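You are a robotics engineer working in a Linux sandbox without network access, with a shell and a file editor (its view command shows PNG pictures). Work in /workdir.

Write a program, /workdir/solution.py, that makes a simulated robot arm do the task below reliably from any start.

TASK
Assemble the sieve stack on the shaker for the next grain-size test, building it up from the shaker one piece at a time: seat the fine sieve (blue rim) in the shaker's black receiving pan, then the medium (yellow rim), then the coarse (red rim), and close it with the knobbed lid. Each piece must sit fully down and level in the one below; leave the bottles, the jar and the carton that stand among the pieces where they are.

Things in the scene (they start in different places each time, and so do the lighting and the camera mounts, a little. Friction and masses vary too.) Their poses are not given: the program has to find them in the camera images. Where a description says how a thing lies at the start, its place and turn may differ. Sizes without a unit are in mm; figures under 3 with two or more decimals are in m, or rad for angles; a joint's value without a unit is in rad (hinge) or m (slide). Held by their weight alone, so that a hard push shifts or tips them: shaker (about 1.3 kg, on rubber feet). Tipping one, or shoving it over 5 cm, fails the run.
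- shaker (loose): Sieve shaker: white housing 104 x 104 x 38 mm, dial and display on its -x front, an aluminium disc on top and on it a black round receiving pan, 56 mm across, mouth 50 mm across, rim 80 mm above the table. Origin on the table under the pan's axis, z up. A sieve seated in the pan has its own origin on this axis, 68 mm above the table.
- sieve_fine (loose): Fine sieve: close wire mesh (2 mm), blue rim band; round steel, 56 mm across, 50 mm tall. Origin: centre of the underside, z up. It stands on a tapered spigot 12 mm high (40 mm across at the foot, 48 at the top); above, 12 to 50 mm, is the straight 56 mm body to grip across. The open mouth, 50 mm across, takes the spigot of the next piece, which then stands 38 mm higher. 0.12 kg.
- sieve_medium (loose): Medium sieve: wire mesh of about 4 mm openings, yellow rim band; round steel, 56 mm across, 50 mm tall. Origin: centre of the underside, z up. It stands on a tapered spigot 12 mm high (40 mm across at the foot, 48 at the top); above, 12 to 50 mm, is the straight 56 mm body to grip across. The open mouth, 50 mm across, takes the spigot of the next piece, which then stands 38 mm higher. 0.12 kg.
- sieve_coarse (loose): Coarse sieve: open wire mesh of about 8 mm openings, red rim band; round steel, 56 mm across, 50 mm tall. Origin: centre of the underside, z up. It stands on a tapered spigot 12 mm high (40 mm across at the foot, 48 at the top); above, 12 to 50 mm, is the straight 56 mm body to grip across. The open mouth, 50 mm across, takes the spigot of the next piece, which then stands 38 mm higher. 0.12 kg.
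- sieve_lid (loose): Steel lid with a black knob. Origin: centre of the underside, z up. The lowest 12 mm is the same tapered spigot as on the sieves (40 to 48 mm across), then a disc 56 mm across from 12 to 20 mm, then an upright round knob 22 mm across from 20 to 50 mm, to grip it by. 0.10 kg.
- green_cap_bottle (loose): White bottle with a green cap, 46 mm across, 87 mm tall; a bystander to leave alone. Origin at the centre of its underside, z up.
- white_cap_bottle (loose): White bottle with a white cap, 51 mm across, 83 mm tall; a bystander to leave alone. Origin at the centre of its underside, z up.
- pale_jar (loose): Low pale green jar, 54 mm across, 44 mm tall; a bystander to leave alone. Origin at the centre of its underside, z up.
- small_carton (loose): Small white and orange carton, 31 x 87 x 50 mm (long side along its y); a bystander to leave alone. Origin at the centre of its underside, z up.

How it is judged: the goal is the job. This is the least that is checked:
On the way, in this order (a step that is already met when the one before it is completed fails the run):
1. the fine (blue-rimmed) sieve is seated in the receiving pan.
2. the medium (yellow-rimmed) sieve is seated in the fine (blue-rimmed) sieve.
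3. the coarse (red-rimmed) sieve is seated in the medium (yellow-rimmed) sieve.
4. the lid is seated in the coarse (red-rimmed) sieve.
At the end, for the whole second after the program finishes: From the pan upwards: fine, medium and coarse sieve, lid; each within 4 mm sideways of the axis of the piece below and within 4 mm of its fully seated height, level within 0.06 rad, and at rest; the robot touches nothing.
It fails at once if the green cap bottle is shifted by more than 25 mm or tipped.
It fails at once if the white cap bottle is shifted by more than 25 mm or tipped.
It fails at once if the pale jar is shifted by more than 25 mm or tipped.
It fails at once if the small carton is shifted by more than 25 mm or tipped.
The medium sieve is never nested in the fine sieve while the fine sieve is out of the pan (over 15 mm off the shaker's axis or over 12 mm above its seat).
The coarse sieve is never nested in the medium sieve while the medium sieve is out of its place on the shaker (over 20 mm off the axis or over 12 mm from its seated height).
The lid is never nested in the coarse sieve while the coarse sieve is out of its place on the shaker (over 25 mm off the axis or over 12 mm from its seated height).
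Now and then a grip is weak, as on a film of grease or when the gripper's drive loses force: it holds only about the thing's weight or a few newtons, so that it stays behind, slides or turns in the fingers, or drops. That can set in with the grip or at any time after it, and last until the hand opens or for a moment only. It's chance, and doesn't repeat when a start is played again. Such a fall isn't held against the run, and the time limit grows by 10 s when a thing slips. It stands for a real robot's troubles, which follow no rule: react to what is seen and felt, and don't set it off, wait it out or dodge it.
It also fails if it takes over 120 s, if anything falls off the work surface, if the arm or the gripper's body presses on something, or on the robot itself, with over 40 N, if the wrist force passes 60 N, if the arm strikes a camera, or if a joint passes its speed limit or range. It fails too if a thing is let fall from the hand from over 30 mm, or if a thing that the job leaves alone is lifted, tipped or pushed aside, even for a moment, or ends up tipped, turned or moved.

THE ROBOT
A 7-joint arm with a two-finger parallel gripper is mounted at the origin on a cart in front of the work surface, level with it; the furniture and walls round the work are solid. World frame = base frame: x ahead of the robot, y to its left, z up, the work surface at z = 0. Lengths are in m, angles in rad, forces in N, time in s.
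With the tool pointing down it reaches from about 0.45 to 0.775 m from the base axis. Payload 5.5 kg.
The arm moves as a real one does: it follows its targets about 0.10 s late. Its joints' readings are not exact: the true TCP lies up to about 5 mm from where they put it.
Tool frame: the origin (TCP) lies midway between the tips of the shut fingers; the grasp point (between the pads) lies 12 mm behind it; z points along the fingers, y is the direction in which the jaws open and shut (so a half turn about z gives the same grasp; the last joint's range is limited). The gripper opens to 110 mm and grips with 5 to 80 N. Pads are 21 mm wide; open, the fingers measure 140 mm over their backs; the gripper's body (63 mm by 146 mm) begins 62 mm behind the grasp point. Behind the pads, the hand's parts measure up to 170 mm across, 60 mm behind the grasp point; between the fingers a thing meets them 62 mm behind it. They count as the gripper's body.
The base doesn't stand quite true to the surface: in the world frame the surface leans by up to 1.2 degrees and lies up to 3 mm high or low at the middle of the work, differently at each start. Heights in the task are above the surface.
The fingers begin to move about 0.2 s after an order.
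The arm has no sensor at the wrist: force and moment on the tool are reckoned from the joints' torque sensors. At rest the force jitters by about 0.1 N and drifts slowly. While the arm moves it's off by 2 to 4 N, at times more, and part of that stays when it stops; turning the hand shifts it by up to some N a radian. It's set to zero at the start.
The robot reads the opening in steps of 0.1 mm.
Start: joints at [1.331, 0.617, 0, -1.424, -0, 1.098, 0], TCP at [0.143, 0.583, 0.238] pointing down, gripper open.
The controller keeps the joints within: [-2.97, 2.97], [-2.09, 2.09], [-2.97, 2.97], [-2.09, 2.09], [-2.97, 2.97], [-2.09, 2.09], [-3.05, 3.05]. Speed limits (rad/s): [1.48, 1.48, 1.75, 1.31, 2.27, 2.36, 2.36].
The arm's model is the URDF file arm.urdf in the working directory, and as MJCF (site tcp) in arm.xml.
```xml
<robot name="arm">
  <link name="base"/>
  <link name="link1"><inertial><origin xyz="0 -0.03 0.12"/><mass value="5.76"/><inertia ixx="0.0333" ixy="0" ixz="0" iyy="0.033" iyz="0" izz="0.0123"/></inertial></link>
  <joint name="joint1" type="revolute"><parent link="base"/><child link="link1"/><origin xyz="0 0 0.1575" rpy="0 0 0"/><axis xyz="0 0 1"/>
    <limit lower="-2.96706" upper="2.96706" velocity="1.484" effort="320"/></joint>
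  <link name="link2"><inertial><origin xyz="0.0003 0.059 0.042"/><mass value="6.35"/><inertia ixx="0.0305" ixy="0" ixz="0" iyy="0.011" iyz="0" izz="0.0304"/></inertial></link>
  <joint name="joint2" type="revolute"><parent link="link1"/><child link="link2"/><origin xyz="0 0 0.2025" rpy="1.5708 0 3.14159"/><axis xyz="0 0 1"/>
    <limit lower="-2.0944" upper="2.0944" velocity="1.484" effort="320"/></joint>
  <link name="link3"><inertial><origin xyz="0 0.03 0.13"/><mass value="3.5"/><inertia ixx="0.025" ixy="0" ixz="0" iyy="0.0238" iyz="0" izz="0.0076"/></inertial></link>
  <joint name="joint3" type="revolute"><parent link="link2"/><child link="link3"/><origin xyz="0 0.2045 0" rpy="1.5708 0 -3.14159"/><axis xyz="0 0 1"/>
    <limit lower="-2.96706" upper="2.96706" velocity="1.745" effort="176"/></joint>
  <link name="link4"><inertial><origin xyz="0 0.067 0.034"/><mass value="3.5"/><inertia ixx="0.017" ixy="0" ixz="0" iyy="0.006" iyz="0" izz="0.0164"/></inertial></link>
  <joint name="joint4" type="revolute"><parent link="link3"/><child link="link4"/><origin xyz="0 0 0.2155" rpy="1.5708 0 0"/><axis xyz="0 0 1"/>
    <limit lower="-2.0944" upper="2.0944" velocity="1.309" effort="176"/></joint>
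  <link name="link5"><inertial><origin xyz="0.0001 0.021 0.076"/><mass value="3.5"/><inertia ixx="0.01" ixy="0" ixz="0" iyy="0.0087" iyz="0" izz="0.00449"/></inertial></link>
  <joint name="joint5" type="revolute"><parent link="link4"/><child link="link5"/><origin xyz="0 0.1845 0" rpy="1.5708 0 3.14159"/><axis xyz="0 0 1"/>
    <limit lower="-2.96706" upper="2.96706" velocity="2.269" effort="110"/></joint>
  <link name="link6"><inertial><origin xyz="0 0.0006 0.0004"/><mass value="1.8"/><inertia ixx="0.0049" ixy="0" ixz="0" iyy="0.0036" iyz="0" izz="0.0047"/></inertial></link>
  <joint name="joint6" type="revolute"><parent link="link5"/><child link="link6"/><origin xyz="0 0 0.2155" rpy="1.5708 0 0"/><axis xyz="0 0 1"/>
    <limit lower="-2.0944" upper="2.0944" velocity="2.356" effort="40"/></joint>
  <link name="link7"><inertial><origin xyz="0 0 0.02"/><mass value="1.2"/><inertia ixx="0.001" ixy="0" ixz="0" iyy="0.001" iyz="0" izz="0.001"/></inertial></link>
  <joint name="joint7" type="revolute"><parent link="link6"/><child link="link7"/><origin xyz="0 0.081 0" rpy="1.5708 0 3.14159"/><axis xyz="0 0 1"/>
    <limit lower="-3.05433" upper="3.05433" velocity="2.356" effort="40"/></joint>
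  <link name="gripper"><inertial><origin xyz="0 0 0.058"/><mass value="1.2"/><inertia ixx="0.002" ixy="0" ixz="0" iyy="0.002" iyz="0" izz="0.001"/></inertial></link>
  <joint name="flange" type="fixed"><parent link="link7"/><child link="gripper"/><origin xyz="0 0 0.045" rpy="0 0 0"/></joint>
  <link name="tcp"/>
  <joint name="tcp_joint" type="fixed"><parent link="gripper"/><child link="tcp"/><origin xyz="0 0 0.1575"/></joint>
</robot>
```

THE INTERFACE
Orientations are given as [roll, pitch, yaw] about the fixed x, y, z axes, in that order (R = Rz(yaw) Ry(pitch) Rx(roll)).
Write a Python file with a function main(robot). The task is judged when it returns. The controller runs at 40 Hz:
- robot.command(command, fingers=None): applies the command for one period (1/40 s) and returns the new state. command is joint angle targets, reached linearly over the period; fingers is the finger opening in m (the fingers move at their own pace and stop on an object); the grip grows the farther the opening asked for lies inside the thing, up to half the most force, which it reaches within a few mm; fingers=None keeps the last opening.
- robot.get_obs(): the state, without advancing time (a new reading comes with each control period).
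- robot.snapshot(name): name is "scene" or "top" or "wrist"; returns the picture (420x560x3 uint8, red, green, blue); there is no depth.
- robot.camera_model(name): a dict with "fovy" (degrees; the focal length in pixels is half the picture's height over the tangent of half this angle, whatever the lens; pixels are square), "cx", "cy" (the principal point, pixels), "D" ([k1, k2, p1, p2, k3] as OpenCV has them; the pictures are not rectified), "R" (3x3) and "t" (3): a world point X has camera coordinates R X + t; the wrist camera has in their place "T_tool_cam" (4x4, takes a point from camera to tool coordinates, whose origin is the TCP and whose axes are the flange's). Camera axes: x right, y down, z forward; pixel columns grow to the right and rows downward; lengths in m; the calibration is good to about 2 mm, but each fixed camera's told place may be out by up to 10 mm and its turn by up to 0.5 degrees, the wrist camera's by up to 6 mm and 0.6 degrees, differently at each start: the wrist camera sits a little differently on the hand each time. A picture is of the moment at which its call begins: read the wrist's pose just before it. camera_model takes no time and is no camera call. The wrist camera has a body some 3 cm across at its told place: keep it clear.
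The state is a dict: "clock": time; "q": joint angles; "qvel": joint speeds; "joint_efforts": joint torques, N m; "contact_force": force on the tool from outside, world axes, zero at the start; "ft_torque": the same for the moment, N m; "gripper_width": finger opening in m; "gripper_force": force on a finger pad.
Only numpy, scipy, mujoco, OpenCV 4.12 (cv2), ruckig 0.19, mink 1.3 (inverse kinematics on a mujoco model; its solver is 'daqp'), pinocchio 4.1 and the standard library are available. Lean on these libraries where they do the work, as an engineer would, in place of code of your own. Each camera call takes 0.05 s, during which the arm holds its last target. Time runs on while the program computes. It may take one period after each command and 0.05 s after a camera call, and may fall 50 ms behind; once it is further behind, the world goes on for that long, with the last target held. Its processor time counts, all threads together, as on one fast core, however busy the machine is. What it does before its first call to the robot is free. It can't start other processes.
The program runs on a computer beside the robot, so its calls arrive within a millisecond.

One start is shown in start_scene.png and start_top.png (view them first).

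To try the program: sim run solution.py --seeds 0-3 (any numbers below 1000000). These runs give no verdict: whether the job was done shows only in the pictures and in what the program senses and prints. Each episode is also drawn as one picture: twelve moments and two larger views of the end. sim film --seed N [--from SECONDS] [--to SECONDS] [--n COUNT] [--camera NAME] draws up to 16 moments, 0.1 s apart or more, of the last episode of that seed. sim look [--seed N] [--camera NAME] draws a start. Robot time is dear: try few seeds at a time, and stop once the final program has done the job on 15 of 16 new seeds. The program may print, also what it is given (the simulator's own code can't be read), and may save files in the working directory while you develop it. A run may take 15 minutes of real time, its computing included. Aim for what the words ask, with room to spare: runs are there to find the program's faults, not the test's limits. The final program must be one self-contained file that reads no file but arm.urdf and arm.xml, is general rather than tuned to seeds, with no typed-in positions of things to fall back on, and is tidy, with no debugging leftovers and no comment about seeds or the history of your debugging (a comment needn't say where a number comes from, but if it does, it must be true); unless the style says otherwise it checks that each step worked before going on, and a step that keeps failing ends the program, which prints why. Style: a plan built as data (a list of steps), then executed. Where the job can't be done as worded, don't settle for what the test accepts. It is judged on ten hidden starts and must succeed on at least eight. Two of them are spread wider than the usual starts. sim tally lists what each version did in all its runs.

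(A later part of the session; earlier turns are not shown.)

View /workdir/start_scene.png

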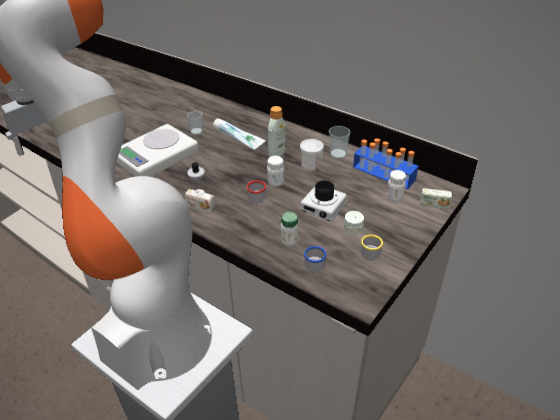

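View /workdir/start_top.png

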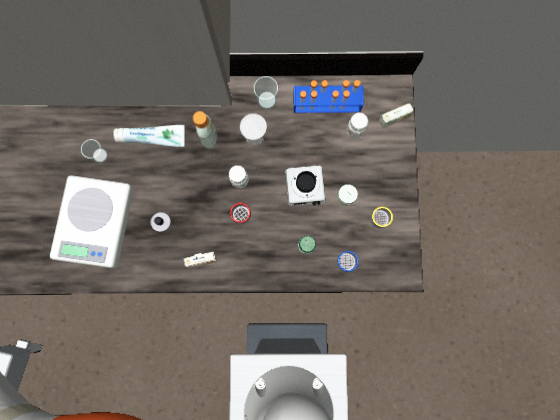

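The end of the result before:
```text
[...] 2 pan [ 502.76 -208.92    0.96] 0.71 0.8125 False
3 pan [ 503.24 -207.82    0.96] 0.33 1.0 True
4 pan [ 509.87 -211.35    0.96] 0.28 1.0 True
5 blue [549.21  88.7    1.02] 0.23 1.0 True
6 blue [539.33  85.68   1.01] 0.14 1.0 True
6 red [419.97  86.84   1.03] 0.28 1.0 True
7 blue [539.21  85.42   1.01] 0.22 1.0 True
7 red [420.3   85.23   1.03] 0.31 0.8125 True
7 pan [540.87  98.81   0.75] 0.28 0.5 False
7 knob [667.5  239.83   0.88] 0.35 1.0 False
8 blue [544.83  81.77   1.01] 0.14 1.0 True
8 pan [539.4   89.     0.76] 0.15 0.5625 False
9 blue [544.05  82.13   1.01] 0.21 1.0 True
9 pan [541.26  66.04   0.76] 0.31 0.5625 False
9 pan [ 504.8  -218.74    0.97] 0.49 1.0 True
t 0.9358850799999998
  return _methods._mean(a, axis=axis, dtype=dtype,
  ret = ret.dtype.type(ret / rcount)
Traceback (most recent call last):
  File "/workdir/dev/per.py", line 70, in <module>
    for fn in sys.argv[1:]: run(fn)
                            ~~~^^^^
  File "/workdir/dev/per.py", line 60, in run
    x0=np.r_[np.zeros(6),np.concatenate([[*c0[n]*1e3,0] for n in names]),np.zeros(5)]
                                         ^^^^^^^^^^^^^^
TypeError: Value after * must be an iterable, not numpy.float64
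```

```bash
cd /workdir; sed -i 's/ok=rms<0.6 and abs(s.x\[2\]-1)<0.1 and cov>0.8/ok=rms<0.6 and abs(s.x[2]-1)*sh[0]<0.0025 and cov>0.9/; s/0.85\*np.median/1.0*np.median/; s/if rms<1 and abs(s.x\[2\]-1)<.25:/if rms<1 and abs(s.x[2]-1)<.25 and cov>.7:/' dev/per.py; python3 dev/per.py dev/data/p1_0.pkl dev/data/p2_*.pkl
```

```text
0 blue [542.79  91.94   1.01] 0.25 1.0 True
1 blue [542.82  91.73   1.01] 0.18 1.0 True
1 red [423.14  92.63   1.04] 0.44 1.0 True
1 knob [671.91 245.26   0.89] 0.57 1.0 True
2 blue [542.66  92.33   1.02] 0.26 1.0 True
3 pan [ 503.23 -207.84    0.97] 0.31 1.0 True
4 pan [ 509.89 -211.35    0.97] 0.27 1.0 True
5 blue [549.21  88.7    1.02] 0.23 1.0 True
6 blue [539.33  85.68   1.01] 0.14 1.0 True
6 red [419.97  86.84   1.03] 0.28 1.0 True
7 blue [539.21  85.42   1.01] 0.22 1.0 True
7 red [420.3   85.23   1.03] 0.31 0.8125 False
7 knob [667.49 239.81   0.9 ] 0.36 1.0 True
8 blue [544.83  81.77   1.01] 0.14 1.0 True
9 blue [544.05  82.13   1.01] 0.21 1.0 True
t 0.5511803980000001
numpy/_core/fromnumeric.py:3860: RuntimeWarning: Mean of empty slice.
  return _methods._mean(a, axis=axis, dtype=dtype,
numpy/_core/_methods.py:144: RuntimeWarning: invalid value encountered in scalar divide
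  ret = ret.dtype.type(ret / rcount)
Traceback (most recent call last):
  File "/workdir/dev/per.py", line 70, in <module>
    for fn in sys.argv[1:]: run(fn)
                            ~~~^^^^
  File "/workdir/dev/per.py", line 60, in run
    x0=np.r_[np.zeros(6),np.concatenate([[*c0[n]*1e3,0] for n in names]),np.zeros(5)]
                                         ^^^^^^^^^^^^^^
TypeError: Value after * must be an iterable, not numpy.float64
```

```bash
cd /workdir; sed -i 's/names=list(SH); c0/names=[n for n in SH]; c0/; s/np.median(\[o\[3\] for o in obs if o\[1\]==n\],0)/np.median([o[3] for o in obs if o[1]==n] or [np.zeros(2)],0)/; s/x\[21:\]\/1\])/x[21:]\/1,(x-x0)[6:21]\/1e3])/' dev/per.py; python3 dev/per.py dev/data/p1_0.pkl dev/data/p2_*.pkl | tail -n +16
```

```text
t 0.5650913820000001
mount [-0.5  -4.06  0.19  2.59 -2.6  -0.78] [0.87 0.7  2.88 1.96 2.62 0.93] bias [ 0.27  0.    0.59 -1.06 -1.02]
[[ 5.442e+02  8.700e+01  3.000e-01]
 [ 0.000e+00  0.000e+00  0.000e+00]
 [ 4.265e+02  8.780e+01  2.600e+00]
 [ 5.052e+02 -2.127e+02  9.000e-01]
 [ 6.735e+02  2.415e+02 -3.000e+00]]
0 blue [0.01 0.1  0.25]; 1 blue [ 0.05 -0.17  0.19]; 1 red [ 0.06 -0.04  0.7 ]; 1 knob [ 0.04  0.06 -1.04]; 2 blue [-0.13 -0.05  0.45]; 3 pan [-0.13  0.   -1.08]; 4 pan [ 0.13 -0.   -1.08]; 5 blue [ 0.08 -0.03  0.42]; 6 blue [-0.   -0.09  0.16]; 6 red [-0.06  0.04  0.51]; 7 blue [-0.02  0.06  0.23]; 7 knob [-0.04 -0.04 -1.03]; 8 blue [-0.1  -0.02  0.11]; 9 blue [0.09 0.2  0.37]; t 0.65060739
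1 blue [538.84  85.38   1.02] 0.31 1.0 True
1 red [420.65  84.52   1.03] 0.27 1.0 True
2 blue [538.78  85.55   1.  ] 0.16 1.0 True
2 red [420.57  85.88   1.02] 0.16 1.0 True
4 yellow [ 401.96 -269.71    1.02] 0.23 1.0 True
4 pan [ 499.91 -214.23    0.97] 0.75 1.0 False
5 yellow [ 402.13 -268.29    1.02] 0.16 1.0 True
5 pan [ 500.72 -213.61    0.97] 0.28 1.0 True
8 blue [549.49  88.92   1.02] 0.81 0.875 False
9 blue [549.08  88.29   1.01] 0.17 1.0 True
10 knob [678.67 242.2    0.9 ] 0.37 1.0 True
11 knob [678.93 242.94   0.91] 0.23 1.0 True
t 0.6954371500000001
mount [ 0.23 -4.24 -0.14  2.35 -5.23  0.92] [1.31 1.86 2.81 5.21 4.18 1.56] bias [ 0.34  0.35  0.43 -0.51 -0.95]
[[ 543.8   86.9   -0.7]
 [ 407.9 -266.5    2.6]
 [ 426.2   87.9    2.1]
 [ 505.8 -211.9   -2.5]
 [ 673.8  241.    -2.1]]
1 blue [-0.08 -0.    0.4 ]; 1 red [ 0.05 -0.    0.54]; 2 blue [0.07 0.01 0.18]; 2 red [-0.05  0.    0.35]; 4 yellow [-0.05 -0.    0.35]; 5 yellow [ 0.05 -0.    0.37]; 5 pan [-0.   -0.   -0.53]; 9 blue [0.01 0.01 0.46]; 10 knob [-0.09 -0.   -0.96]; 11 knob [ 0.09 -0.01 -0.97]; t 0.7779040890000002
0 blue [613.43 368.4    1.04] 0.15 1.0 True
2 yellow [532.94  32.72   1.02] 0.14 1.0 True
3 yellow [534.17  34.97   1.03] 0.17 1.0 True
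4 red [ 570.2  -317.24    1.  ] 0.21 1.0 True
5 red [ 571.8  -318.4     1.01] 0.15 1.0 True
5 knob [ 437.98 -282.71    0.92] 0.28 1.0 True
6 red [ 572.7  -327.46    1.01] 0.15 1.0 True
8 yellow [532.15  28.1    1.04] 0.23 1.0 True
8 pan [714.62 -29.39   0.98] 0.24 1.0 True
9 yellow [531.02  25.48   1.03] 0.19 1.0 True
10 blue [610.45 367.63   1.06] 0.33 1.0 True
11 blue [609.65 363.13   1.04] 0.16 1.0 True
t 0.7119442169999997
mount [ 4.77 -1.28  1.36 -3.3   1.06 -8.68] [1.18 1.67 2.96 4.86 3.4  1.64] bias [ 0.33  0.25  0.29 -0.49 -0.83]
[[ 610.3  365.7    9.4]
 [ 533.5   29.9    4.6]
 [ 572.5 -323.    -2.9]
 [ 714.3  -23.5   -3.3]
 [ 438.2 -288.5   -2.5]]
0 blue [-0.27 -0.1   0.13]; 2 yellow [-0.07  0.03  0.18]; 3 yellow [-0.   -0.07  0.21]; 4 red [-0.06  0.34  0.23]; 5 red [ 0.39 -0.2   0.33]; 5 knob [-0.    0.   -0.86]; 6 red [-0.33 -0.15  0.31]; 8 yellow [0.02 0.15 0.42]; 8 pan [-0.   -0.   -0.51]; 9 yellow [ 0.05 -0.11  0.18]; 10 blue [-0.03  0.27  0.63]; 11 blue [ 0.29 -0.17  0.24]; t 0.8126628979999997
0 yellow [536.88 323.05   1.01] 0.14 1.0 True
1 yellow [536.83 324.88   1.02] 0.15 1.0 True
1 red [411.52 134.03   1.01] 0.18 1.0 True
2 red [411.34 134.1    1.01] 0.15 1.0 True
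4 blue [ 391.18 -294.12    0.99] 0.57 0.8125 False
5 blue [ 390.99 -297.08    0.99] 0.14 1.0 True
5 knob [ 662.18 -235.25    0.89] 0.63 1.0 False
6 knob [ 653.56 -241.13    0.88] 0.42 1.0 True
7 knob [ 653.47 -240.37    0.92] 0.16 1.0 True
9 pan [605.87  93.72   0.97] 0.23 1.0 True
10 yellow [525.96 321.79   1.03] 0.36 0.8125 False
11 yellow [525.82 319.51   1.03] 0.16 1.0 True
t 0.6911470239999997
mount [ 2.56  3.05 -0.11 -3.35 -0.08  0.37] [1.57 1.84 2.91 5.14 4.58 1.72] bias [-0.11  0.15  0.28 -0.45 -0.97]
[[ 3.865e+02 -2.997e+02 -5.000e-01]
 [ 5.321e+02  3.217e+02  4.700e+00]
 [ 4.073e+02  1.316e+02  6.000e-01]
 [ 6.095e+02  9.670e+01 -3.100e+00]
 [ 6.577e+02 -2.380e+02 -2.100e+00]]
0 yellow [ 0.    0.01 -0.02]; 1 yellow [0.   0.   0.22]; 1 red [0.07 0.   0.31]; 2 red [-0.07 -0.    0.27]; 5 blue [-0.    0.   -0.12]; 6 knob [ 0.07 -0.   -1.23]; 7 knob [-0.07 -0.   -0.75]; 9 pan [ 0.   -0.   -0.47]; 11 yellow [-0.01 -0.    0.26]; t 0.7588913869999998
```

```bash
cd /workdir; cat > dev/hm.py <<'E'
import sys;sys.path.insert(0,'dev')
from per import *
import io,contextlib
def bench(im):
    f=cv2.GaussianBlur(im,(0,0),1.0).astype(np.float32)+5; r,g,b=cv2.split(f)
    u=np.log(r/b);v=np.log(g*g/(r*b)); med=lambda a:np.median(a[:240:4,::4])
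    du=u-med(u);dv=v-med(v)
    m=(du>-0.11)&(du<0.35)&(np.abs(dv-0.25*np.maximum(du,0))<0.07)&(g<1.7*med(g))
    m=cv2.morphologyEx(m.astype(np.uint8),cv2.MORPH_OPEN,np.ones((7,7)))
    m=cv2.morphologyEx(m,cv2.MORPH_CLOSE,np.ones((3,3)))
    m[305:]=0;m[225:,:170]=0;m[225:,390:]=0
    return m
outs=[];ms=[]
for fn in sys.argv[1:]:
    with contextlib.redirect_stdout(io.StringIO()): V,K,M=run(fn)
    t=time.process_time()
    zs=np.arange(0.01,0.2,0.01);free=np.zeros((len(zs),240,145),np.uint8)
    for T,im in V:
        m=bench(im);P=K@np.linalg.inv(T@M)[:3]
        ms.append(cv2.resize(np.where(m[...,None],im//2+np.uint8([0,60,0]),im)[...,::-1],None,fx=.5,fy=.5))
        for k,z in enumerate(zs):
            H=P@np.array([[.004,0,.3],[0,.004,-.44],[0,0,z],[0,0,1]])
            free[k]|=cv2.warpPerspective(m,H,(145,240),flags=cv2.WARP_INVERSE_MAP|cv2.INTER_NEAREST)
    h=((free==0)*zs[:,None,None]).max(0);print(time.process_time()-t)
    outs.append(cv2.resize(cv2.applyColorMap((h.T[::-1,::-1]*1275).astype(np.uint8),cv2.COLORMAP_TURBO),None,fx=3.5,fy=3.5,interpolation=0))
outs.append(cv2.resize(cv2.applyColorMap((np.tile(np.repeat(np.arange(20)*.01,12),(145,1))*1275).astype(np.uint8),cv2.COLORMAP_TURBO),None,fx=3.5,fy=3.5,interpolation=0))
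cv2.imwrite('dev/m.png',np.vstack([np.hstack(outs[:2]),np.hstack(outs[2:])]))
cv2.imwrite('dev/m2.png',np.vstack([np.hstack(ms[i*6:i*6+6]) for i in range(6)]))
E
python3 dev/hm.py dev/data/p2_*.pkl
```

View /workdir/dev/m.png

View /workdir/dev/m2.png

```text
0.16505275900000016
0.12865056000000008
0.13029920900000036
```

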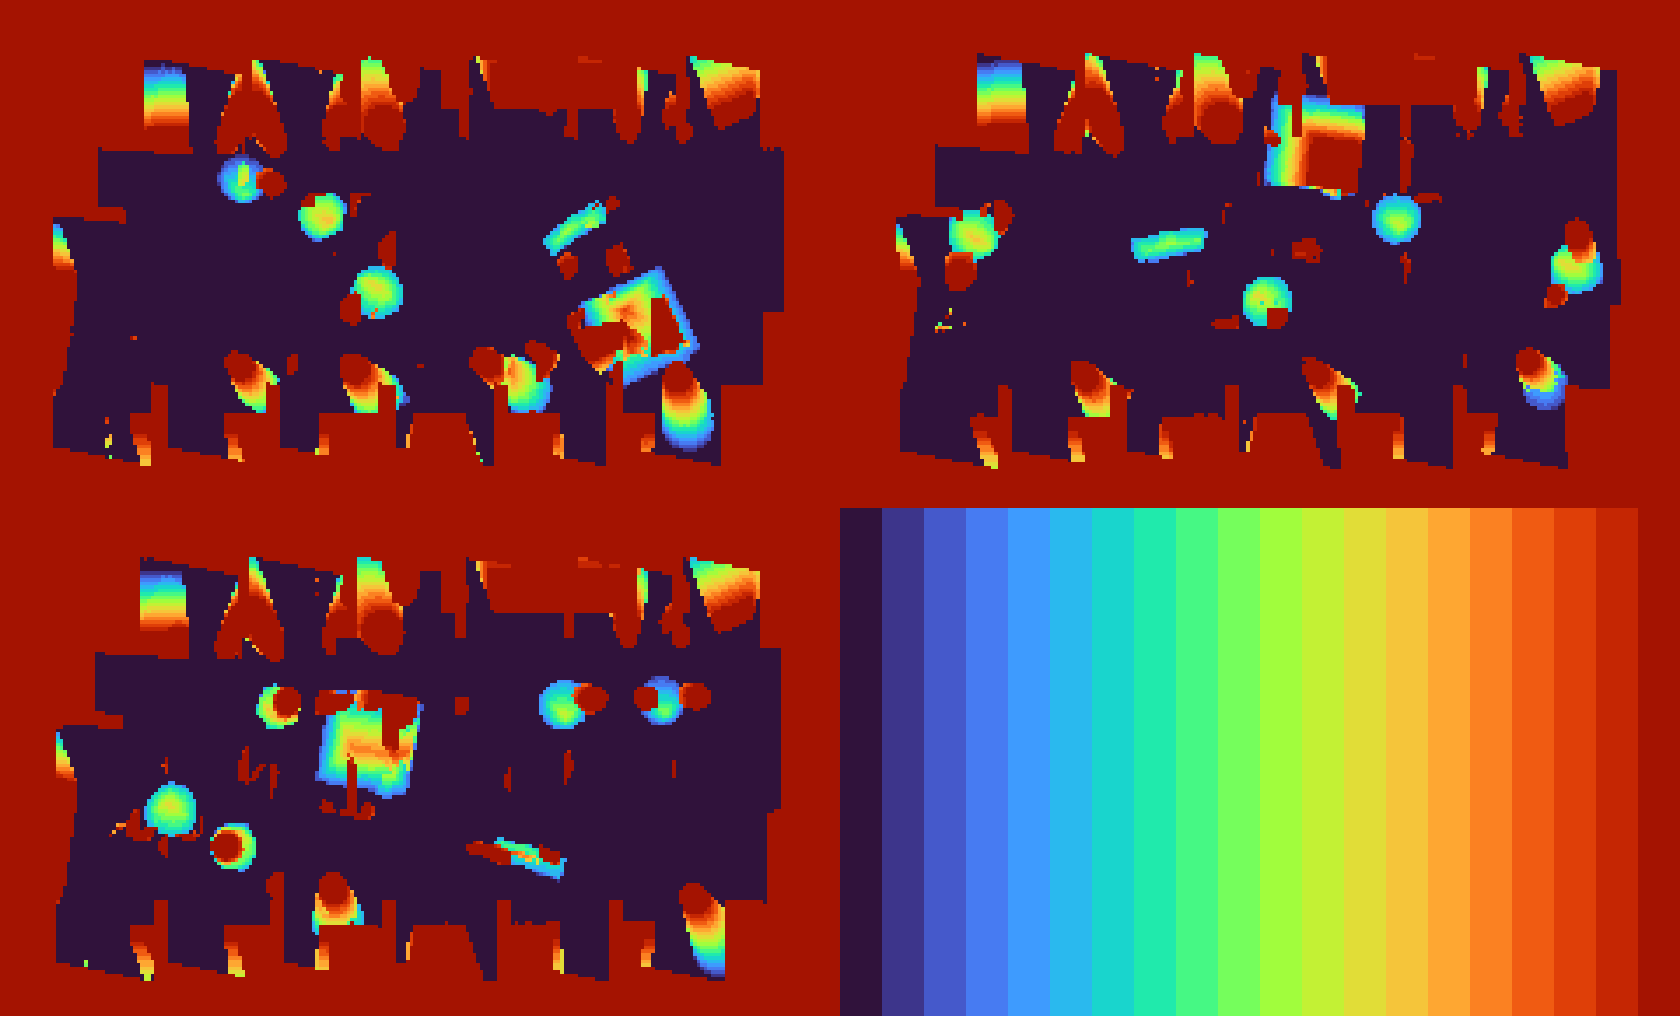

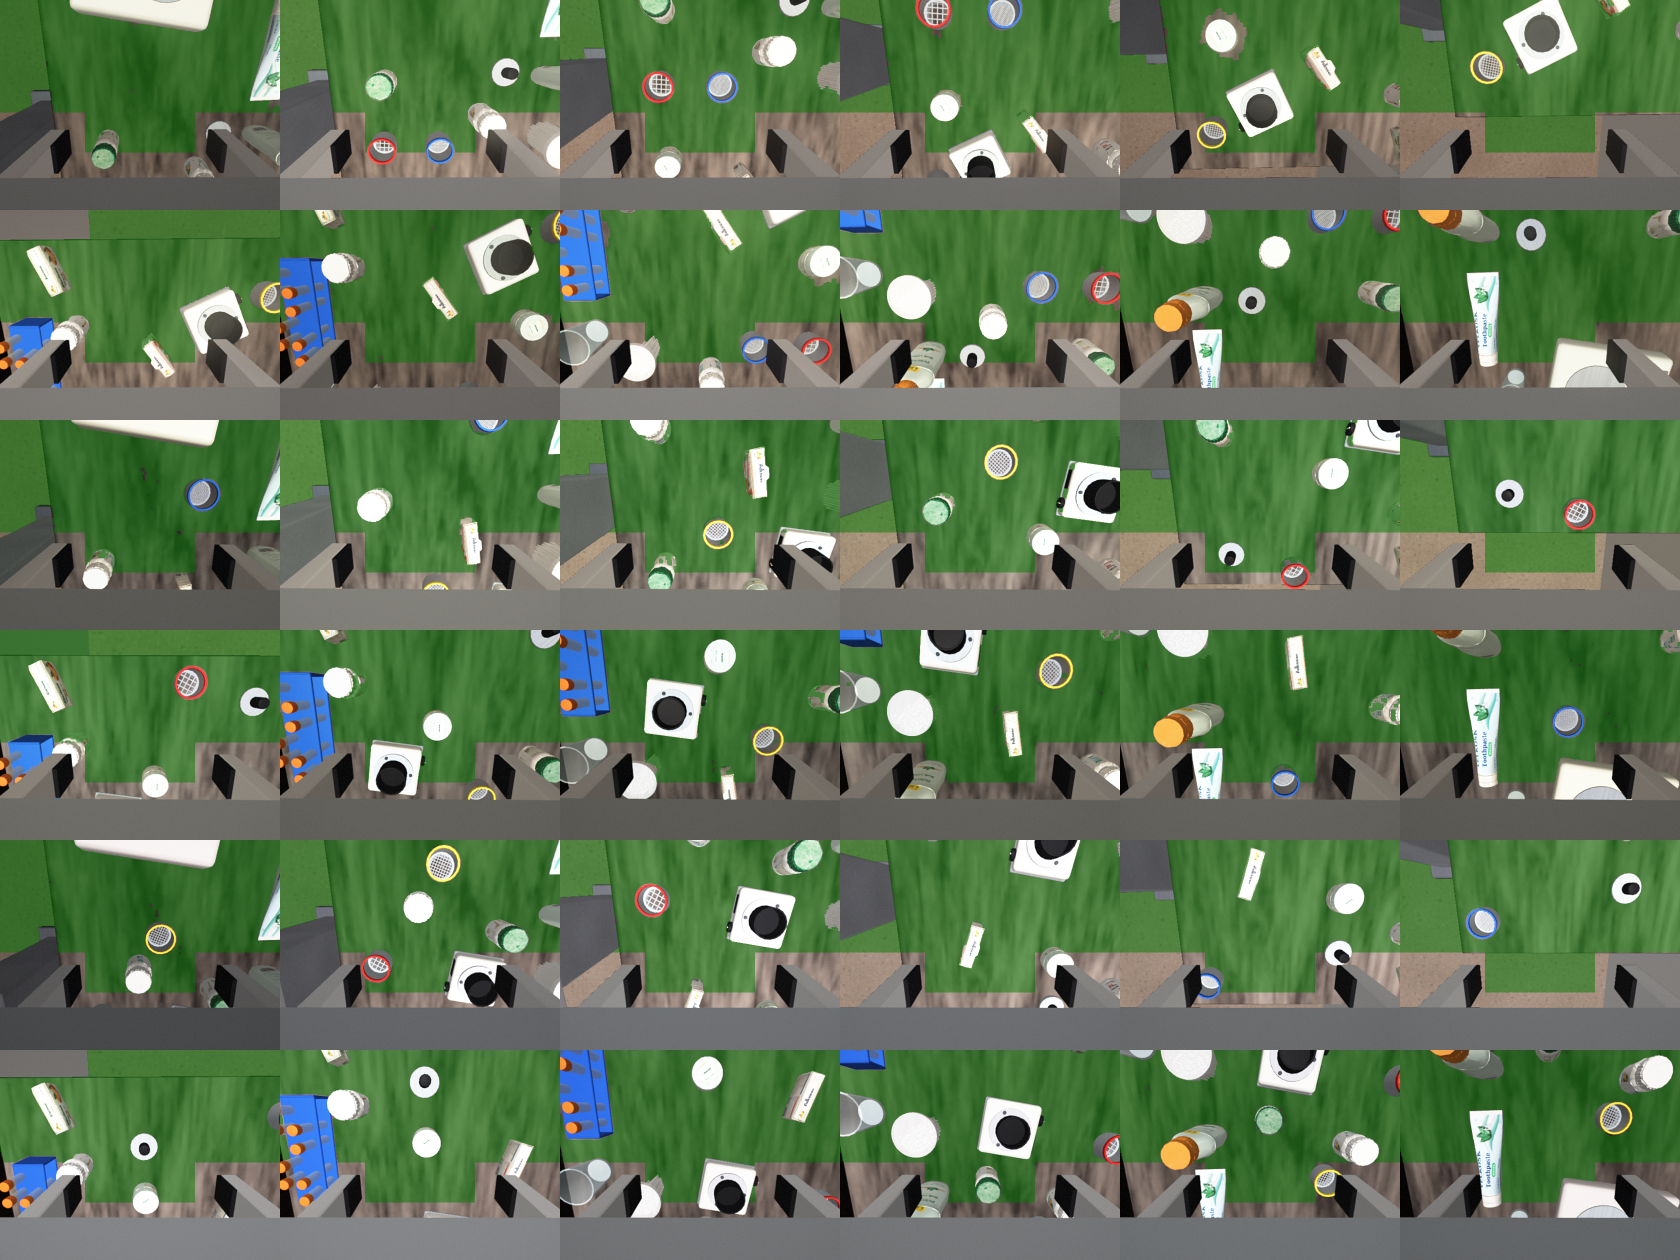

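```bash
cd /workdir; cat > solution.py <<'E'
"""Build the sieve stack on the shaker: fine, medium and coarse sieve, then the lid.

The wrist camera scans the bench. Outlines of the round parts, fitted over all views, give
their places, the camera's true mount and the lean of the bench; the bare bench seen in the
pictures gives a height map of everything else. From then on all poses are in the bench frame
(z = 0 on the surface). The job is the list PLAN at the end of this file.
"""
from dataclasses import dataclass

import cv2
import mink
import mujoco
import numpy as np
from ruckig import InputParameter, Ruckig, Trajectory
from scipy.interpolate import CubicSpline
from scipy.optimize import least_squares
from scipy.spatial.transform import Rotation

cv2.setNumThreads(1)

DT = 1 / 40
JOINT_RANGE = np.array([2.97, 2.09, 2.97, 2.09, 2.97, 2.09, 3.05])
JOINT_SPEED = np.array([1.48, 1.48, 1.75, 1.31, 2.27, 2.36, 2.36])
WIDTH, HEIGHT = 560, 420
FULL_OPEN = 0.11
CEILING = 0.26        # highest TCP: keeps the arm under the wall cabinet
RADIUS = 0.028        # of the sieves, the lid and the pan
SPIGOT = 0.012
UP = np.array([0.0, 0.0, 1.0])


@dataclass(frozen=True)
class Part:
    """A round part, recognised by the outline of one coloured cylinder on its axis."""
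    name: str
    colour: str
    cylinder: tuple       # radius, bottom and top of that cylinder
    grip_width: float = 0.0
    grip_height: float = 0.0   # of the fingertips over the part's origin

    @property
    def top(self):
        return self.cylinder[2]


PAN = Part("pan", "black", (RADIUS, 0.044, 0.080))
FINE = Part("fine sieve", "blue", (RADIUS, 0.047, 0.050), 0.056, 0.024)
MEDIUM = Part("medium sieve", "yellow", (RADIUS, 0.047, 0.050), 0.056, 0.024)
COARSE = Part("coarse sieve", "red", (RADIUS, 0.047, 0.050), 0.056, 0.024)
LID = Part("lid", "black", (0.011, 0.020, 0.050), 0.022, 0.026)
PARTS = (PAN, FINE, MEDIUM, COARSE, LID)


class StepFailed(Exception):
    """A step did not work; the message says why."""


class Unreachable(StepFailed):
    pass


# ---------------------------------------------------------------- geometry

def transform(position, rotvec=(0, 0, 0)):
    T = np.eye(4)
    T[:3, :3] = Rotation.from_rotvec(rotvec).as_matrix()
    T[:3, 3] = position
    return T


def apply(T, points):
    return points @ T[:3, :3].T + T[:3, 3]


def wrap(angle):
    return (angle + np.pi) % (2 * np.pi) - np.pi


def direction(heading):
    return np.array([np.cos(heading), np.sin(heading), 0.0])


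def azimuth(position):
    return np.arctan2(position[1], position[0])


def pose(position, heading, tilt=(0.0, 0.0)):
    """Hand pose: TCP position, heading of the camera's side, and tilt about bench x and y."""
    return np.array([*position, heading, *tilt], float)


def at_height(p, z):
    return np.array([p[0], p[1], z, *p[3:]])


def hand_frame(p):
    return (transform(p[:3], (p[4], p[5], 0)) @ transform((0, 0, 0), (0, 0, p[3]))
            @ np.diag([-1.0, 1, -1, 1]))


def hand_boxes(opening):
    """The hand as (low corner, high corner) boxes in the tool frame."""
    inner = opening / 2
    boxes = [((-0.032, -0.073, -0.16), (0.032, 0.073, -0.074)),
             ((-0.088, -0.020, -0.16), (-0.032, 0.025, -0.117))]
    for half_x, back, z0, z1 in ((0.011, 0.015, -0.04, 0.002), (0.014, 0.022, -0.06, -0.04),
                                 (0.016, 0.030, -0.08, -0.06)):
        boxes.append(((-half_x, inner, z0), (half_x, inner + back, z1)))
        boxes.append(((-half_x, -inner - back, z0), (half_x, -inner, z1)))
    return np.array(boxes)


# ---------------------------------------------------------------- arm

class Kinematics:
    def __init__(self):
        model = mujoco.MjModel.from_xml_path("arm.xml")
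        self.config = mink.Configuration(model)
        self.reach = mink.FrameTask("tcp", "site", position_cost=1.0, orientation_cost=0.3,
                                    lm_damping=1e-3)
        self.elbow_up = mink.PostureTask(model, cost=np.array([0, 0, 0.002, 0, 0, 0, 0]))
        self.elbow_up.set_target(np.zeros(7))

    def forward(self, q):
        self.config.update(q)
        return self.config.get_transform_frame_to_world("tcp", "site").as_matrix()

    def inverse(self, T, q):
        self.config.update(q)
        self.reach.set_target(mink.SE3.from_matrix(T))
        for _ in range(20):
            dq = mink.solve_ik(self.config, [self.reach, self.elbow_up], 1.0, "daqp", damping=1e-7)
            self.config.integrate_inplace(dq, 1.0)
            if np.abs(dq).max() < 1e-3:
                break
        q = self.config.q.copy()
        if (np.abs(self.reach.compute_error(self.config)).max() > 1e-3
                or np.any(np.abs(q) > JOINT_RANGE - 0.01)):
            raise Unreachable(f"{T[:3, 3].round(3)} is out of the arm's reach")
        return q


class Arm:
    """Straight-line hand moves in the bench frame, and the gripper."""

    def __init__(self, robot, kinematics):
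        self.robot, self.kin = robot, kinematics
        self.state = robot.get_obs()
        self.q = self.state["q"].copy()
        self.opening = FULL_OPEN
        self.bench = np.eye(4)
        T = self.kin.forward(self.q)
        self.pose = pose(T[:3, 3], np.arctan2(-T[1, 0], -T[0, 0]))

    def tick(self):
        self.state = self.robot.command(self.q, self.opening)

    def wait(self, seconds):
        for _ in range(round(seconds / DT)):
            self.tick()

    def settle(self):
        for _ in range(20):
            self.tick()
            if np.abs(self.state["qvel"]).max() < 0.006:
                break

    def joint_path(self, start, goal, q):
        length = max(np.linalg.norm((goal - start)[:3]), 0.1 * np.linalg.norm((goal - start)[3:]))
        shares = np.linspace(0, 1, int(length / 0.03) + 3)
        path = [q]
        for share in shares[1:]:
            target = self.bench @ hand_frame(start + share * (goal - start))
            path.append(self.kin.inverse(target, path[-1]))
        return CubicSpline(shares, path), max(length, 1e-4)

    def move(self, goal, speed=0.5, accel=1.5, stop=None):
        """Go to the goal; returns False if stop() cut the move short."""
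        start = self.pose
        if np.abs(goal - start).max() < 1e-4:
            return True
        path, length = self.joint_path(start, goal, self.q)
        effort = (np.abs(path(np.linspace(0, 1, 30), 1)) / JOINT_SPEED).max() + 1e-6
        request = InputParameter(1)
        request.current_position, request.target_position = [0.0], [1.0]
        request.max_velocity = [min(speed / length, 0.8 / effort)]
        request.max_acceleration = [min(accel / length, 3.0 / effort)]
        request.max_jerk = [10 * request.max_acceleration[0]]
        profile = Trajectory(1)
        Ruckig(1).calculate(request, profile)
        for t in np.arange(DT, profile.duration + DT, DT):
            share = profile.at_time(min(t, profile.duration))[0][0]
            self.q, self.pose = path(share), start + share * (goal - start)
            self.tick()
            if stop and stop():
                return False
        return True

    def feel_down(self, z, speed, limit):
        """Lower the hand to height z; returns True if it met a force of `limit` before that."""
        lift = []

        def touched():
            lift.append(self.state["contact_force"][2])
            return len(lift) > 10 and lift[-1] - np.median(lift[5:]) > limit

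        if self.move(at_height(self.pose, z), speed, 0.6, touched):
            return False
        behind = self.measured_frame()[2, 3] - self.pose[2]
        self.move(at_height(self.pose, self.pose[2] + behind), 0.2, 3.0)
        return True

    def measured_frame(self):
        return np.linalg.solve(self.bench, self.kin.forward(self.state["q"]))

    def set_fingers(self, opening):
        self.opening = opening
        self.wait(0.3)
        for _ in range(60):
            before = self.state["gripper_width"]
            self.wait(0.05)
            if abs(self.state["gripper_width"] - before) < 2e-4:
                break


# ---------------------------------------------------------------- pictures

class Camera:
    """Takes rectified pictures. The mount is in the tool frame (wrist) or the world frame."""

    def __init__(self, robot, name):
        model = robot.camera_model(name)
        focal = HEIGHT / 2 / np.tan(np.radians(model["fovy"]) / 2)
        self.robot, self.name = robot, name
        self.K = np.array([[focal, 0, model["cx"]], [0, focal, model["cy"]], [0, 0, 1]])
        self.maps = cv2.initUndistortRectifyMap(self.K, np.array(model["D"]), None, self.K,
                                                (WIDTH, HEIGHT), cv2.CV_32FC1)
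        if name == "wrist":
            self.mount = np.array(model["T_tool_cam"])
        else:
            self.mount = np.linalg.inv(np.block([[model["R"], np.c_[model["t"]]], [0, 0, 0, 1]]))

    def take(self):
        return cv2.remap(self.robot.snapshot(self.name), *self.maps, cv2.INTER_LINEAR)

    def rays(self, pixels):
        return np.c_[pixels, np.ones(len(pixels))] @ np.linalg.inv(self.K).T


@dataclass
class View:
    image: np.ndarray
    tool: np.ndarray      # world frame


def project(matrix, points):
    image = points @ matrix[:, :3].T + matrix[:, 3]
    return image[..., :2] / image[..., 2:]


def colour_score(image, colour):
    """Over 1 where the picture has that colour."""
    r, g, b = cv2.split(image.astype(np.float32))
    value = cv2.max(cv2.max(r, g), b)
    if colour == "black":
        return 2 - value / np.median(value[:240:4, ::4])
    if colour == "blue":
        excess = (b - cv2.max(r, 0.8 * g)) / 0.2
    elif colour == "yellow":
        excess = (cv2.min(r, g) - b - 1.5 * np.abs(r - 1.1 * g)) / 0.22
    else:
        excess = (r - cv2.max(g, b) - 1.5 * np.abs(g - b)) / 0.3
    return excess / (value + 40)


def outlines(image, colour):
    """Sub-pixel points on the convex outline of each patch of that colour."""
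    score = colour_score(image, colour)
    _, labels, stats, _ = cv2.connectedComponentsWithStats((score > 1).astype(np.uint8))
    for label in np.flatnonzero(stats[:, 4] > 80)[1:]:
        x, y, w, h, _ = stats[label]
        if not 18 < max(w, h) < 260 or min(x, y, WIDTH - x - w, HEIGHT - y - h) < 2:
            continue
        window = np.s_[y - 2:y + h + 2, x - 2:x + w + 2]
        own = cv2.dilate((labels[window] == label).astype(np.uint8), np.ones((3, 3)))
        fine = cv2.resize(np.where(own, score[window], 0), None, fx=4, fy=4)
        contours, _ = cv2.findContours((fine > 1).astype(np.uint8), cv2.RETR_EXTERNAL,
                                       cv2.CHAIN_APPROX_NONE)
        contour = max(contours, key=len)
        hull = cv2.polylines(np.zeros(fine.shape, np.uint8), [cv2.convexHull(contour)], True, 1, 5)
        points = contour[hull[contour[:, 0, 1], contour[:, 0, 0]] > 0, 0]
        if len(points) > 100:
            yield (points[::len(points) // 50] + 0.5) / 4 - 0.5 + (x - 2, y - 2)


def outline_offsets(rays, camera_in_part, cylinder):
    """For each ray, the (x, y) offset from the cylinder's axis where it passes closest."""
    _, bottom, top = cylinder
    rays, eye = rays @ camera_in_part[:3, :3].T, camera_in_part[:3, 3]
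    slope = rays[:, :2] / rays[:, 2:]
    foot = eye[:2] + slope * (bottom - eye[2])
    rise = np.clip(-(foot * slope).sum(1) / ((slope ** 2).sum(1) + 1e-12), 0, top - bottom)
    return foot + slope * rise[:, None]


def outline_errors(rays, camera_in_part, cylinder):
    return np.linalg.norm(outline_offsets(rays, camera_in_part, cylinder), axis=1) - cylinder[0]


def coverage(offsets):
    """Share of the full circle that the outline covers."""
    return len(np.unique(np.arctan2(offsets[:, 1], offsets[:, 0]) // (np.pi / 8))) / 16


@dataclass
class Sighting:
    view: View
    rays: np.ndarray
    position: np.ndarray
    oversize: float       # apparent radius minus true radius


def fit_upright(rays, camera, part, z):
    """Position and oversize of the part standing at height z, or None if this is not its outline."""
    radius, bottom, top = part.cylinder
    middle = z + (bottom + top) / 2
    hits = outline_offsets(rays, camera, (radius, middle, middle))
    centre = (hits.max(0) + hits.min(0)) / 2
    if not 0.7 < np.linalg.norm(hits - centre, axis=1).mean() / radius < 1.7:
        return None

    def camera_in_part(x):
        T = camera.copy()
        T[:3, 3] -= (x[0], x[1], z)
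        return T

    fit = least_squares(lambda x: outline_errors(rays, camera_in_part(x), part.cylinder) - x[2],
                        [*centre, 0.0], method="lm", max_nfev=60)
    covered = coverage(outline_offsets(rays, camera_in_part(fit.x), part.cylinder))
    if fit.fun.std() > 0.0008 or abs(fit.x[2]) > 0.003 or covered < 0.9:
        return None
    return np.array([*fit.x[:2], z]), fit.x[2]


def bench_mask(image, sample):
    """Where the picture has the colour that prevails in the region `sample`: the bare bench."""
    r, g, b = cv2.split(cv2.GaussianBlur(image, (0, 0), 1.0).astype(np.float32) + 5)
    warmth, tint = np.log(r / b), np.log(g * g / (r * b))
    warmth -= np.median(warmth[sample])
    tint -= np.median(tint[sample]) + 0.25 * np.maximum(warmth, 0)
    bare = (warmth > -0.11) & (warmth < 0.35) & (np.abs(tint) < 0.07)
    return (bare & (g < 1.7 * np.median(g[sample]))).astype(np.uint8)


# ---------------------------------------------------------------- world model

class HeightMap:
    """Upper bound on the height of whatever stands on the bench within the arm's reach."""
    CELL, ORIGIN, SHAPE = 0.004, (0.30, -0.44), (240, 145)
    LEVELS = np.arange(0.01, 0.185, 0.01)

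    def __init__(self):
        rows, columns = np.indices(self.SHAPE)
        self.xy = np.dstack([columns, rows]) * self.CELL + self.ORIGIN
        self.free = np.zeros((len(self.LEVELS), *self.SHAPE), np.uint8)

    def carve(self, matrix, bare):
        """Space through which a camera sees bare bench is free."""
        for free, z in zip(self.free, self.LEVELS):
            layer = np.array([[self.CELL, 0, self.ORIGIN[0]], [0, self.CELL, self.ORIGIN[1]],
                              [0, 0, z], [0, 0, 1]])
            free |= cv2.warpPerspective(bare, matrix @ layer, self.SHAPE[::-1],
                                        flags=cv2.WARP_INVERSE_MAP | cv2.INTER_NEAREST)

    def heights(self):
        solid = self.free == 0
        solid &= solid[self.LEVELS < 0.095].any(0)
        heights = (solid * self.LEVELS[:, None, None]).max(0).astype(np.float32)
        return cv2.morphologyEx(heights, cv2.MORPH_OPEN, np.ones((2, 2)))

    def within(self, position, radius):
        return np.linalg.norm(self.xy - position[:2], axis=2) < radius


class Obstacles:
    """Columns (x, y, height) that the hand must keep clear of."""

    def __init__(self, xy, heights):
        self.columns = np.c_[xy[heights > 0], heights[heights > 0]]

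    def highest(self, start, end, radius):
        """Height of the tallest column within `radius` of the line from start to end."""
        offset, line = self.columns[:, :2] - start[:2], end[:2] - start[:2]
        along = np.clip(offset @ line / (line @ line + 1e-12), 0, 1)
        near = np.linalg.norm(offset - along[:, None] * line, axis=1) < radius
        return self.columns[near, 2].max(initial=0.0)

    def passing_height(self, start, end, opening, load=0.0):
        """Lowest safe TCP height between two places, with a load hanging below the fingertips."""
        fingers = max(opening / 2 + 0.035, RADIUS + 0.02)
        return max(self.highest(start, end, fingers) + load + 0.02,
                   self.highest(start, end, 0.105) - 0.045)

    def clearances(self, p, opening):
        """Distance from each box of the upright hand to the nearest column."""
        near = self.columns[np.linalg.norm(self.columns[:, :2] - p[:2], axis=1) < 0.13]
        points = apply(np.linalg.inv(hand_frame(p)), near)
        boxes = hand_boxes(opening)
        gaps = np.maximum(boxes[:, None, 0] - points, points - boxes[:, None, 1]).clip(0)
        gaps[..., 2] = (points[:, 2] - boxes[:, None, 1, 2]).clip(0)
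        return np.linalg.norm(gaps, axis=2).min(1, initial=1.0)


# ---------------------------------------------------------------- the job

class Assembler:
    def __init__(self, robot, kinematics):
        self.arm = Arm(robot, kinematics)
        self.wrist = Camera(robot, "wrist")
        self.told_mount = self.wrist.mount
        self.fixed_views = [(camera, camera.take())
                            for camera in (Camera(robot, "top"), Camera(robot, "scene"))]
        self.scan_views = []
        self.sightings = {}
        self.place = {}       # origin of each part
        self.oversize = {}    # how much too wide each part's outline looks
        self.stack = [PAN]
        self.map = None

    def say(self, text):
        print(f"{self.arm.state['clock']:6.1f} s  {text}")

    # ---- seeing

    def look(self):
        self.arm.settle()
        tool = self.arm.kin.forward(self.arm.robot.get_obs()["q"])
        return View(self.wrist.take(), tool)

    def camera_frame(self, view):
        return np.linalg.solve(self.arm.bench, view.tool @ self.wrist.mount)

    def sight(self, view, part, z=0.0):
        camera = self.camera_frame(view)
        for pixels in outlines(view.image, part.colour):
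            rays = self.wrist.rays(pixels)
            fit = fit_upright(rays, camera, part, z)
            if fit:
                yield Sighting(view, rays, *fit)

    def sight_near(self, view, part, position, tolerance):
        for sighting in self.sight(view, part, position[2]):
            if np.linalg.norm(sighting.position - position) < tolerance:
                return sighting
        return None

    def adjust(self):
        """Fit the camera mount, the bench plane and the parts' places to all the sightings."""
        def unpack(x):
            x = x / 1000
            return (self.told_mount @ transform(x[:3], x[3:6]),
                    transform((0.55, 0, x[6]), (x[7], x[8], 0)) @ transform((-0.55, 0, 0)),
                    x[9:].reshape(len(PARTS), 4))

        def errors(x):
            mount, bench, parts = unpack(x)
            terms = [x[:9] / (4, 4, 4, 7, 7, 7, 5, 14, 14), parts[:, 2] / 0.0007, parts[:, 3] / 0.001]
            for part, (*origin, oversize) in zip(PARTS, parts):
                to_part = np.linalg.inv(bench @ transform(origin))
                for seen in self.sightings[part]:
                    error = outline_errors(seen.rays, to_part @ seen.view.tool @ mount, part.cylinder)
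                    terms.append((error - oversize) / (0.0002 * np.sqrt(len(error))))
            return np.concatenate(terms)

        start = np.concatenate([np.zeros(9)] + [[*self.place[p][:2] * 1000, 0, 0] for p in PARTS])
        fit = least_squares(errors, start, method="lm", ftol=1e-4)
        self.wrist.mount, self.arm.bench, parts = unpack(fit.x)
        for part, (x, y, z, oversize) in zip(PARTS, parts):
            self.place[part], self.oversize[part] = np.array([x, y, z]), oversize
        print("DBG adjust", fit.x[:9].round(1), round(fit.cost,1), (parts*1000).round(1).tolist(), [len(self.sightings[p]) for p in PARTS])

    def register(self, camera, image):
        """A fixed camera's projection matrix, shifted so that the sieves' rims fall into place."""
        matrix = camera.K @ np.linalg.solve(camera.mount, self.arm.bench)[:3]
        rim = np.array([0.0265 * direction(a) for a in np.arange(32) * np.pi / 16]) + FINE.top * UP
        shifts = np.mgrid[-14:14.5:0.5, -14:14.5:0.5].reshape(2, -1).T
        match = 0
        for part in (FINE, MEDIUM, COARSE):
            pixels = (project(matrix, self.place[part] + rim) + shifts[:, None]).astype(np.float32)
            match += cv2.remap(colour_score(image, part.colour).clip(0, 1.5), pixels, None,
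                               cv2.INTER_LINEAR).mean(1)
        du, dv = shifts[match.argmax()]
        print("DBG reg", camera.name, du, dv, match.max())
        return np.array([[1, 0, du], [0, 1, dv], [0, 0, 1]]) @ matrix if match.max() > 1 else None

    def carve_wrist_view(self, view):
        bare = bench_mask(view.image, np.s_[:240:4, ::4])
        bare = cv2.morphologyEx(bare, cv2.MORPH_OPEN, np.ones((7, 7)))
        bare[305:] = bare[225:, :170] = bare[225:, 390:] = 0     # the hand itself
        self.map.carve(self.wrist.K @ np.linalg.inv(self.camera_frame(view))[:3], bare)

    def build_map(self):
        self.map = HeightMap()
        for view in self.scan_views:
            self.carve_wrist_view(view)
        for camera, image in self.fixed_views:
            matrix = self.register(camera, image)
            if matrix is None:
                continue
            ground = np.c_[self.map.xy[20:-20:3, 10:-10:3].reshape(-1, 2)]
            u, v = project(matrix, np.c_[ground, np.zeros(len(ground))]).astype(int).T
            bare = bench_mask(image, (v.clip(0, HEIGHT - 1), u.clip(0, WIDTH - 1)))
            self.map.carve(matrix, cv2.erode(bare, np.ones((3, 3))))
        self.clutter = self.map.heights()
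        for part in PARTS[1:]:
            self.clutter[self.map.within(self.place[part], RADIUS + 0.008)] = 0
        housing = self.map.within(self.place[PAN], 0.068)
        self.clutter[housing] = self.clutter[housing].clip(0, 0.045)

    def obstacles(self, without=None):
        heights = self.clutter.copy()
        for part, origin in self.place.items():
            if part is not without:
                covered = self.map.within(origin, RADIUS + 0.002)
                heights[covered] = heights[covered].clip(origin[2] + part.top)
        return Obstacles(self.map.xy, heights)

    # ---- moving

    def travel(self, goal, without=None):
        """Take the empty hand up, across and down to the goal."""
        arm = self.arm
        height = self.obstacles(without).passing_height(arm.pose, goal, FULL_OPEN)
        height = min(height, CEILING)
        if arm.pose[2] < height - 0.005:
            arm.move(at_height(arm.pose, height))
        if goal[2] < height - 0.005:
            arm.move(at_height(goal, height))
        arm.move(goal)

    def look_down_on(self, origin, top, heading, height, lean=0.0):
        """A view from over a part, the fingertips `height` above its top or as low as is safe."""
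        tilt = lean * direction(heading)[:2]
        camera = hand_frame(pose((0, 0, 0), heading, tilt)) @ self.wrist.mount
        position = origin - camera[:3, 3] + 0.025 * direction(heading)
        safe = self.obstacles().passing_height(position, position, FULL_OPEN)
        position[2] = min(max(origin[2] + top + height, safe + 0.08 * abs(lean)), CEILING)
        self.travel(pose(position, heading, tilt))
        return self.look()

    def best_heading(self, position, opening, without, prefer):
        """The heading at which the hand has most room, and near `prefer` if there is a choice."""
        obstacles = self.obstacles(without)
        options = []
        for heading in azimuth(position) + np.radians(np.arange(-160, 161, 5)):
            room = obstacles.clearances(pose(position, heading), opening)
            merit = min(room.min(), 0.02) + 0.3 * room.clip(0, 0.03).mean()
            options.append((merit - 0.001 * abs(heading - prefer), heading, room.min()))
        _, heading, room = max(options)
        print("DBG heading", round(heading,2), "room", round(room*1000,1))
        if room < 0.002:
            raise StepFailed(f"no room for the hand at {position.round(3)}")
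        return heading

    # ---- steps

    def survey(self):
        """Scan the bench along two arcs, the hand turned opposite ways, and find every part."""
        self.scan_views = []
        for reach, turn, sweep in ((0.50, np.pi / 2, np.linspace(0.66, -0.62, 6)),
                                   (0.68, -np.pi / 2, np.linspace(-0.38, 0.60, 6))):
            for angle in sweep:
                self.arm.move(pose(reach * direction(angle) + 0.25 * UP, angle + turn))
                self.scan_views.append(self.look())
        for part in PARTS:
            seen = [s for view in self.scan_views for s in self.sight(view, part)]
            groups = [[b for b in seen if np.linalg.norm(a.position - b.position) < 0.025]
                      for a in seen]
            if not groups:
                raise StepFailed(f"the {part.name} is not to be seen")
            self.sightings[part] = max(groups, key=len)
            self.place[part] = np.mean([s.position for s in self.sightings[part]], axis=0)
        self.adjust()
        self.build_map()

    def calibrate(self):
        """Look at the pan from near and far, turned and leaning, to pin down the camera's mount."""
        ahead = azimuth(self.place[PAN])
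        for turn, height, lean in ((-1.5, 0.04, 0), (0, 0.12, 0.3), (0, 0.12, -0.3), (1.5, 0.04, 0)):
            view = self.look_down_on(self.place[PAN], PAN.top, ahead + turn, height, lean)
            sighting = self.sight_near(view, PAN, self.place[PAN], 0.015)
            if not sighting:
                raise StepFailed("the pan is not where the scan put it")
            self.sightings[PAN].append(sighting)
        self.adjust()

    def pick(self, part):
        arm = self.arm
        opening = part.grip_width + 0.016
        grasp = self.place[part] + part.grip_height * UP
        heading = self.best_heading(grasp, opening, part, arm.pose[3])
        height = self.obstacles().passing_height(grasp, grasp, opening)
        self.travel(pose((*grasp[:2], max(height, grasp[2] + 0.08)), heading))
        sighting = self.sight_near(self.look(), part, self.place[part], 0.02)
        if not sighting:
            raise StepFailed(f"the {part.name} is not where it was")
        print("DBG pick", ((sighting.position-self.place[part])*1000).round(1), round((sighting.oversize-self.oversize[part])*1000,2))
        self.place[part] = sighting.position
        grasp = pose(sighting.position + part.grip_height * UP, heading)
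        arm.opening = opening
        arm.move(at_height(grasp, arm.pose[2]))
        arm.move(at_height(grasp, grasp[2] + 0.04))
        if arm.feel_down(grasp[2], 0.06, 8.0):
            arm.move(at_height(grasp, grasp[2] + 0.08))
            raise StepFailed(f"the hand touched something on its way to the {part.name}")
        arm.settle()
        arm.set_fingers(part.grip_width - 0.01)
        self.say(f"gripped {arm.state['gripper_width']} {arm.state['gripper_force']}")
        self.look()

    def seat(self, part):
        arm, below = self.arm, self.stack[-1]
        self.pick(part)
        seat = self.place[below] + (below.top - SPIGOT) * UP
        goal = seat + part.grip_height * UP
        heading = self.best_heading(goal, part.grip_width + 0.016, below, arm.pose[3])
        height = self.obstacles(part).passing_height(arm.pose, goal, part.grip_width, part.grip_height)
        arm.move(at_height(arm.pose, height), 0.3, 0.8)
        self.look()
        arm.move(pose((*goal[:2], height), heading), 0.3, 0.8)
        self.look()
        arm.move(pose(goal + 0.016 * UP, heading), 0.3, 0.8)
        t = arm.feel_down(goal[2] - 0.004, 0.01, 3.0)
        arm.settle()
        self.say(f"touch {t} {(arm.pose[2]-goal[2])*1000:.1f} {arm.state['contact_force']}")
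        self.look()
        arm.set_fingers(part.grip_width + 0.016)
        self.place[part] = seat
        arm.move(at_height(arm.pose, seat[2] + part.top + 0.025))
        arm.opening = FULL_OPEN
        view = self.look_down_on(seat, part.top, heading, 0.03)
        sighting = self.sight_near(view, part, seat, 0.004)
        if not sighting:
            raise StepFailed(f"the {part.name} is not seated")
        print("DBG seated", ((sighting.position-seat)*1000).round(1), round((sighting.oversize-self.oversize[part])*1000,2))
        self.place[part] = sighting.position
        self.stack.append(part)


PLAN = [
    ("scan the bench", Assembler.survey, ()),
    ("calibrate on the pan", Assembler.calibrate, ()),
    ("seat the fine sieve", Assembler.seat, (FINE,)),
    ("seat the medium sieve", Assembler.seat, (MEDIUM,)),
    ("seat the coarse sieve", Assembler.seat, (COARSE,)),
    ("seat the lid", Assembler.seat, (LID,)),
]


def main(robot):
    kinematics = Kinematics()
    job = Assembler(robot, kinematics)
    for title, step, arguments in PLAN:
        try:
            step(job, *arguments)
        except StepFailed as failure:
            job.say(f"stopped, could not {title}: {failure}")
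            return
        job.say(f"done: {title}")
E
cat > dev/hook.py <<'E'


_main = main
def main(robot):
    import pickle, os, time
    rec = {"obs": [], "snap": [], "cmd": []}
    class R:
        def command(s, q, f=None):
            o = robot.command(q, f); rec["obs"].append(o); rec["cmd"].append((np.array(q), f)); return o
        def get_obs(s): return robot.get_obs()
        def camera_model(s, n): rec[n] = robot.camera_model(n); return rec[n]
        def snapshot(s, n):
            o = robot.get_obs(); im = robot.snapshot(n); rec["snap"].append((n, o, im)); return im
    jobs = []
    init = Assembler.__init__
    def wrapped(s, *a): jobs.append(s); init(s, *a)
    Assembler.__init__ = wrapped
    try: _main(R())
    finally:
        j = jobs[0]
        rec.update(clutter=getattr(j, "clutter", None), mount=j.wrist.mount, bench=j.arm.bench, place={p.name: v for p, v in j.place.items()})
        import zlib
        key = zlib.crc32(np.array(rec["top"]["t"]).tobytes()) % 100000
        pickle.dump(rec, open(f"/workdir/dev/data/r_{key}.pkl", "wb")); print("rec", key)
E
cat > dev/run.sh <<'E'
#!/bin/bash
cd /workdir; cat solution.py dev/hook.py > dev/traced.py; sim run dev/traced.py --seeds $1
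E
chmod +x dev/run.sh; dev/run.sh 1
```

```text
seed 1: ran (14.35 s, 0.1 s of it while the program computed)
  peaks (forces smoothed over 0.04 s; joint_speed as a share of its limit): {'wrist_N': 3.54, 'joint_speed': 0.79}
  printed:
      12.9 s  stopped, could not scan the bench: the pan is not to be seen
    rec 63772
seed 1 drawn, picture: /workdir/pics/film_7_1.png
1 run
```

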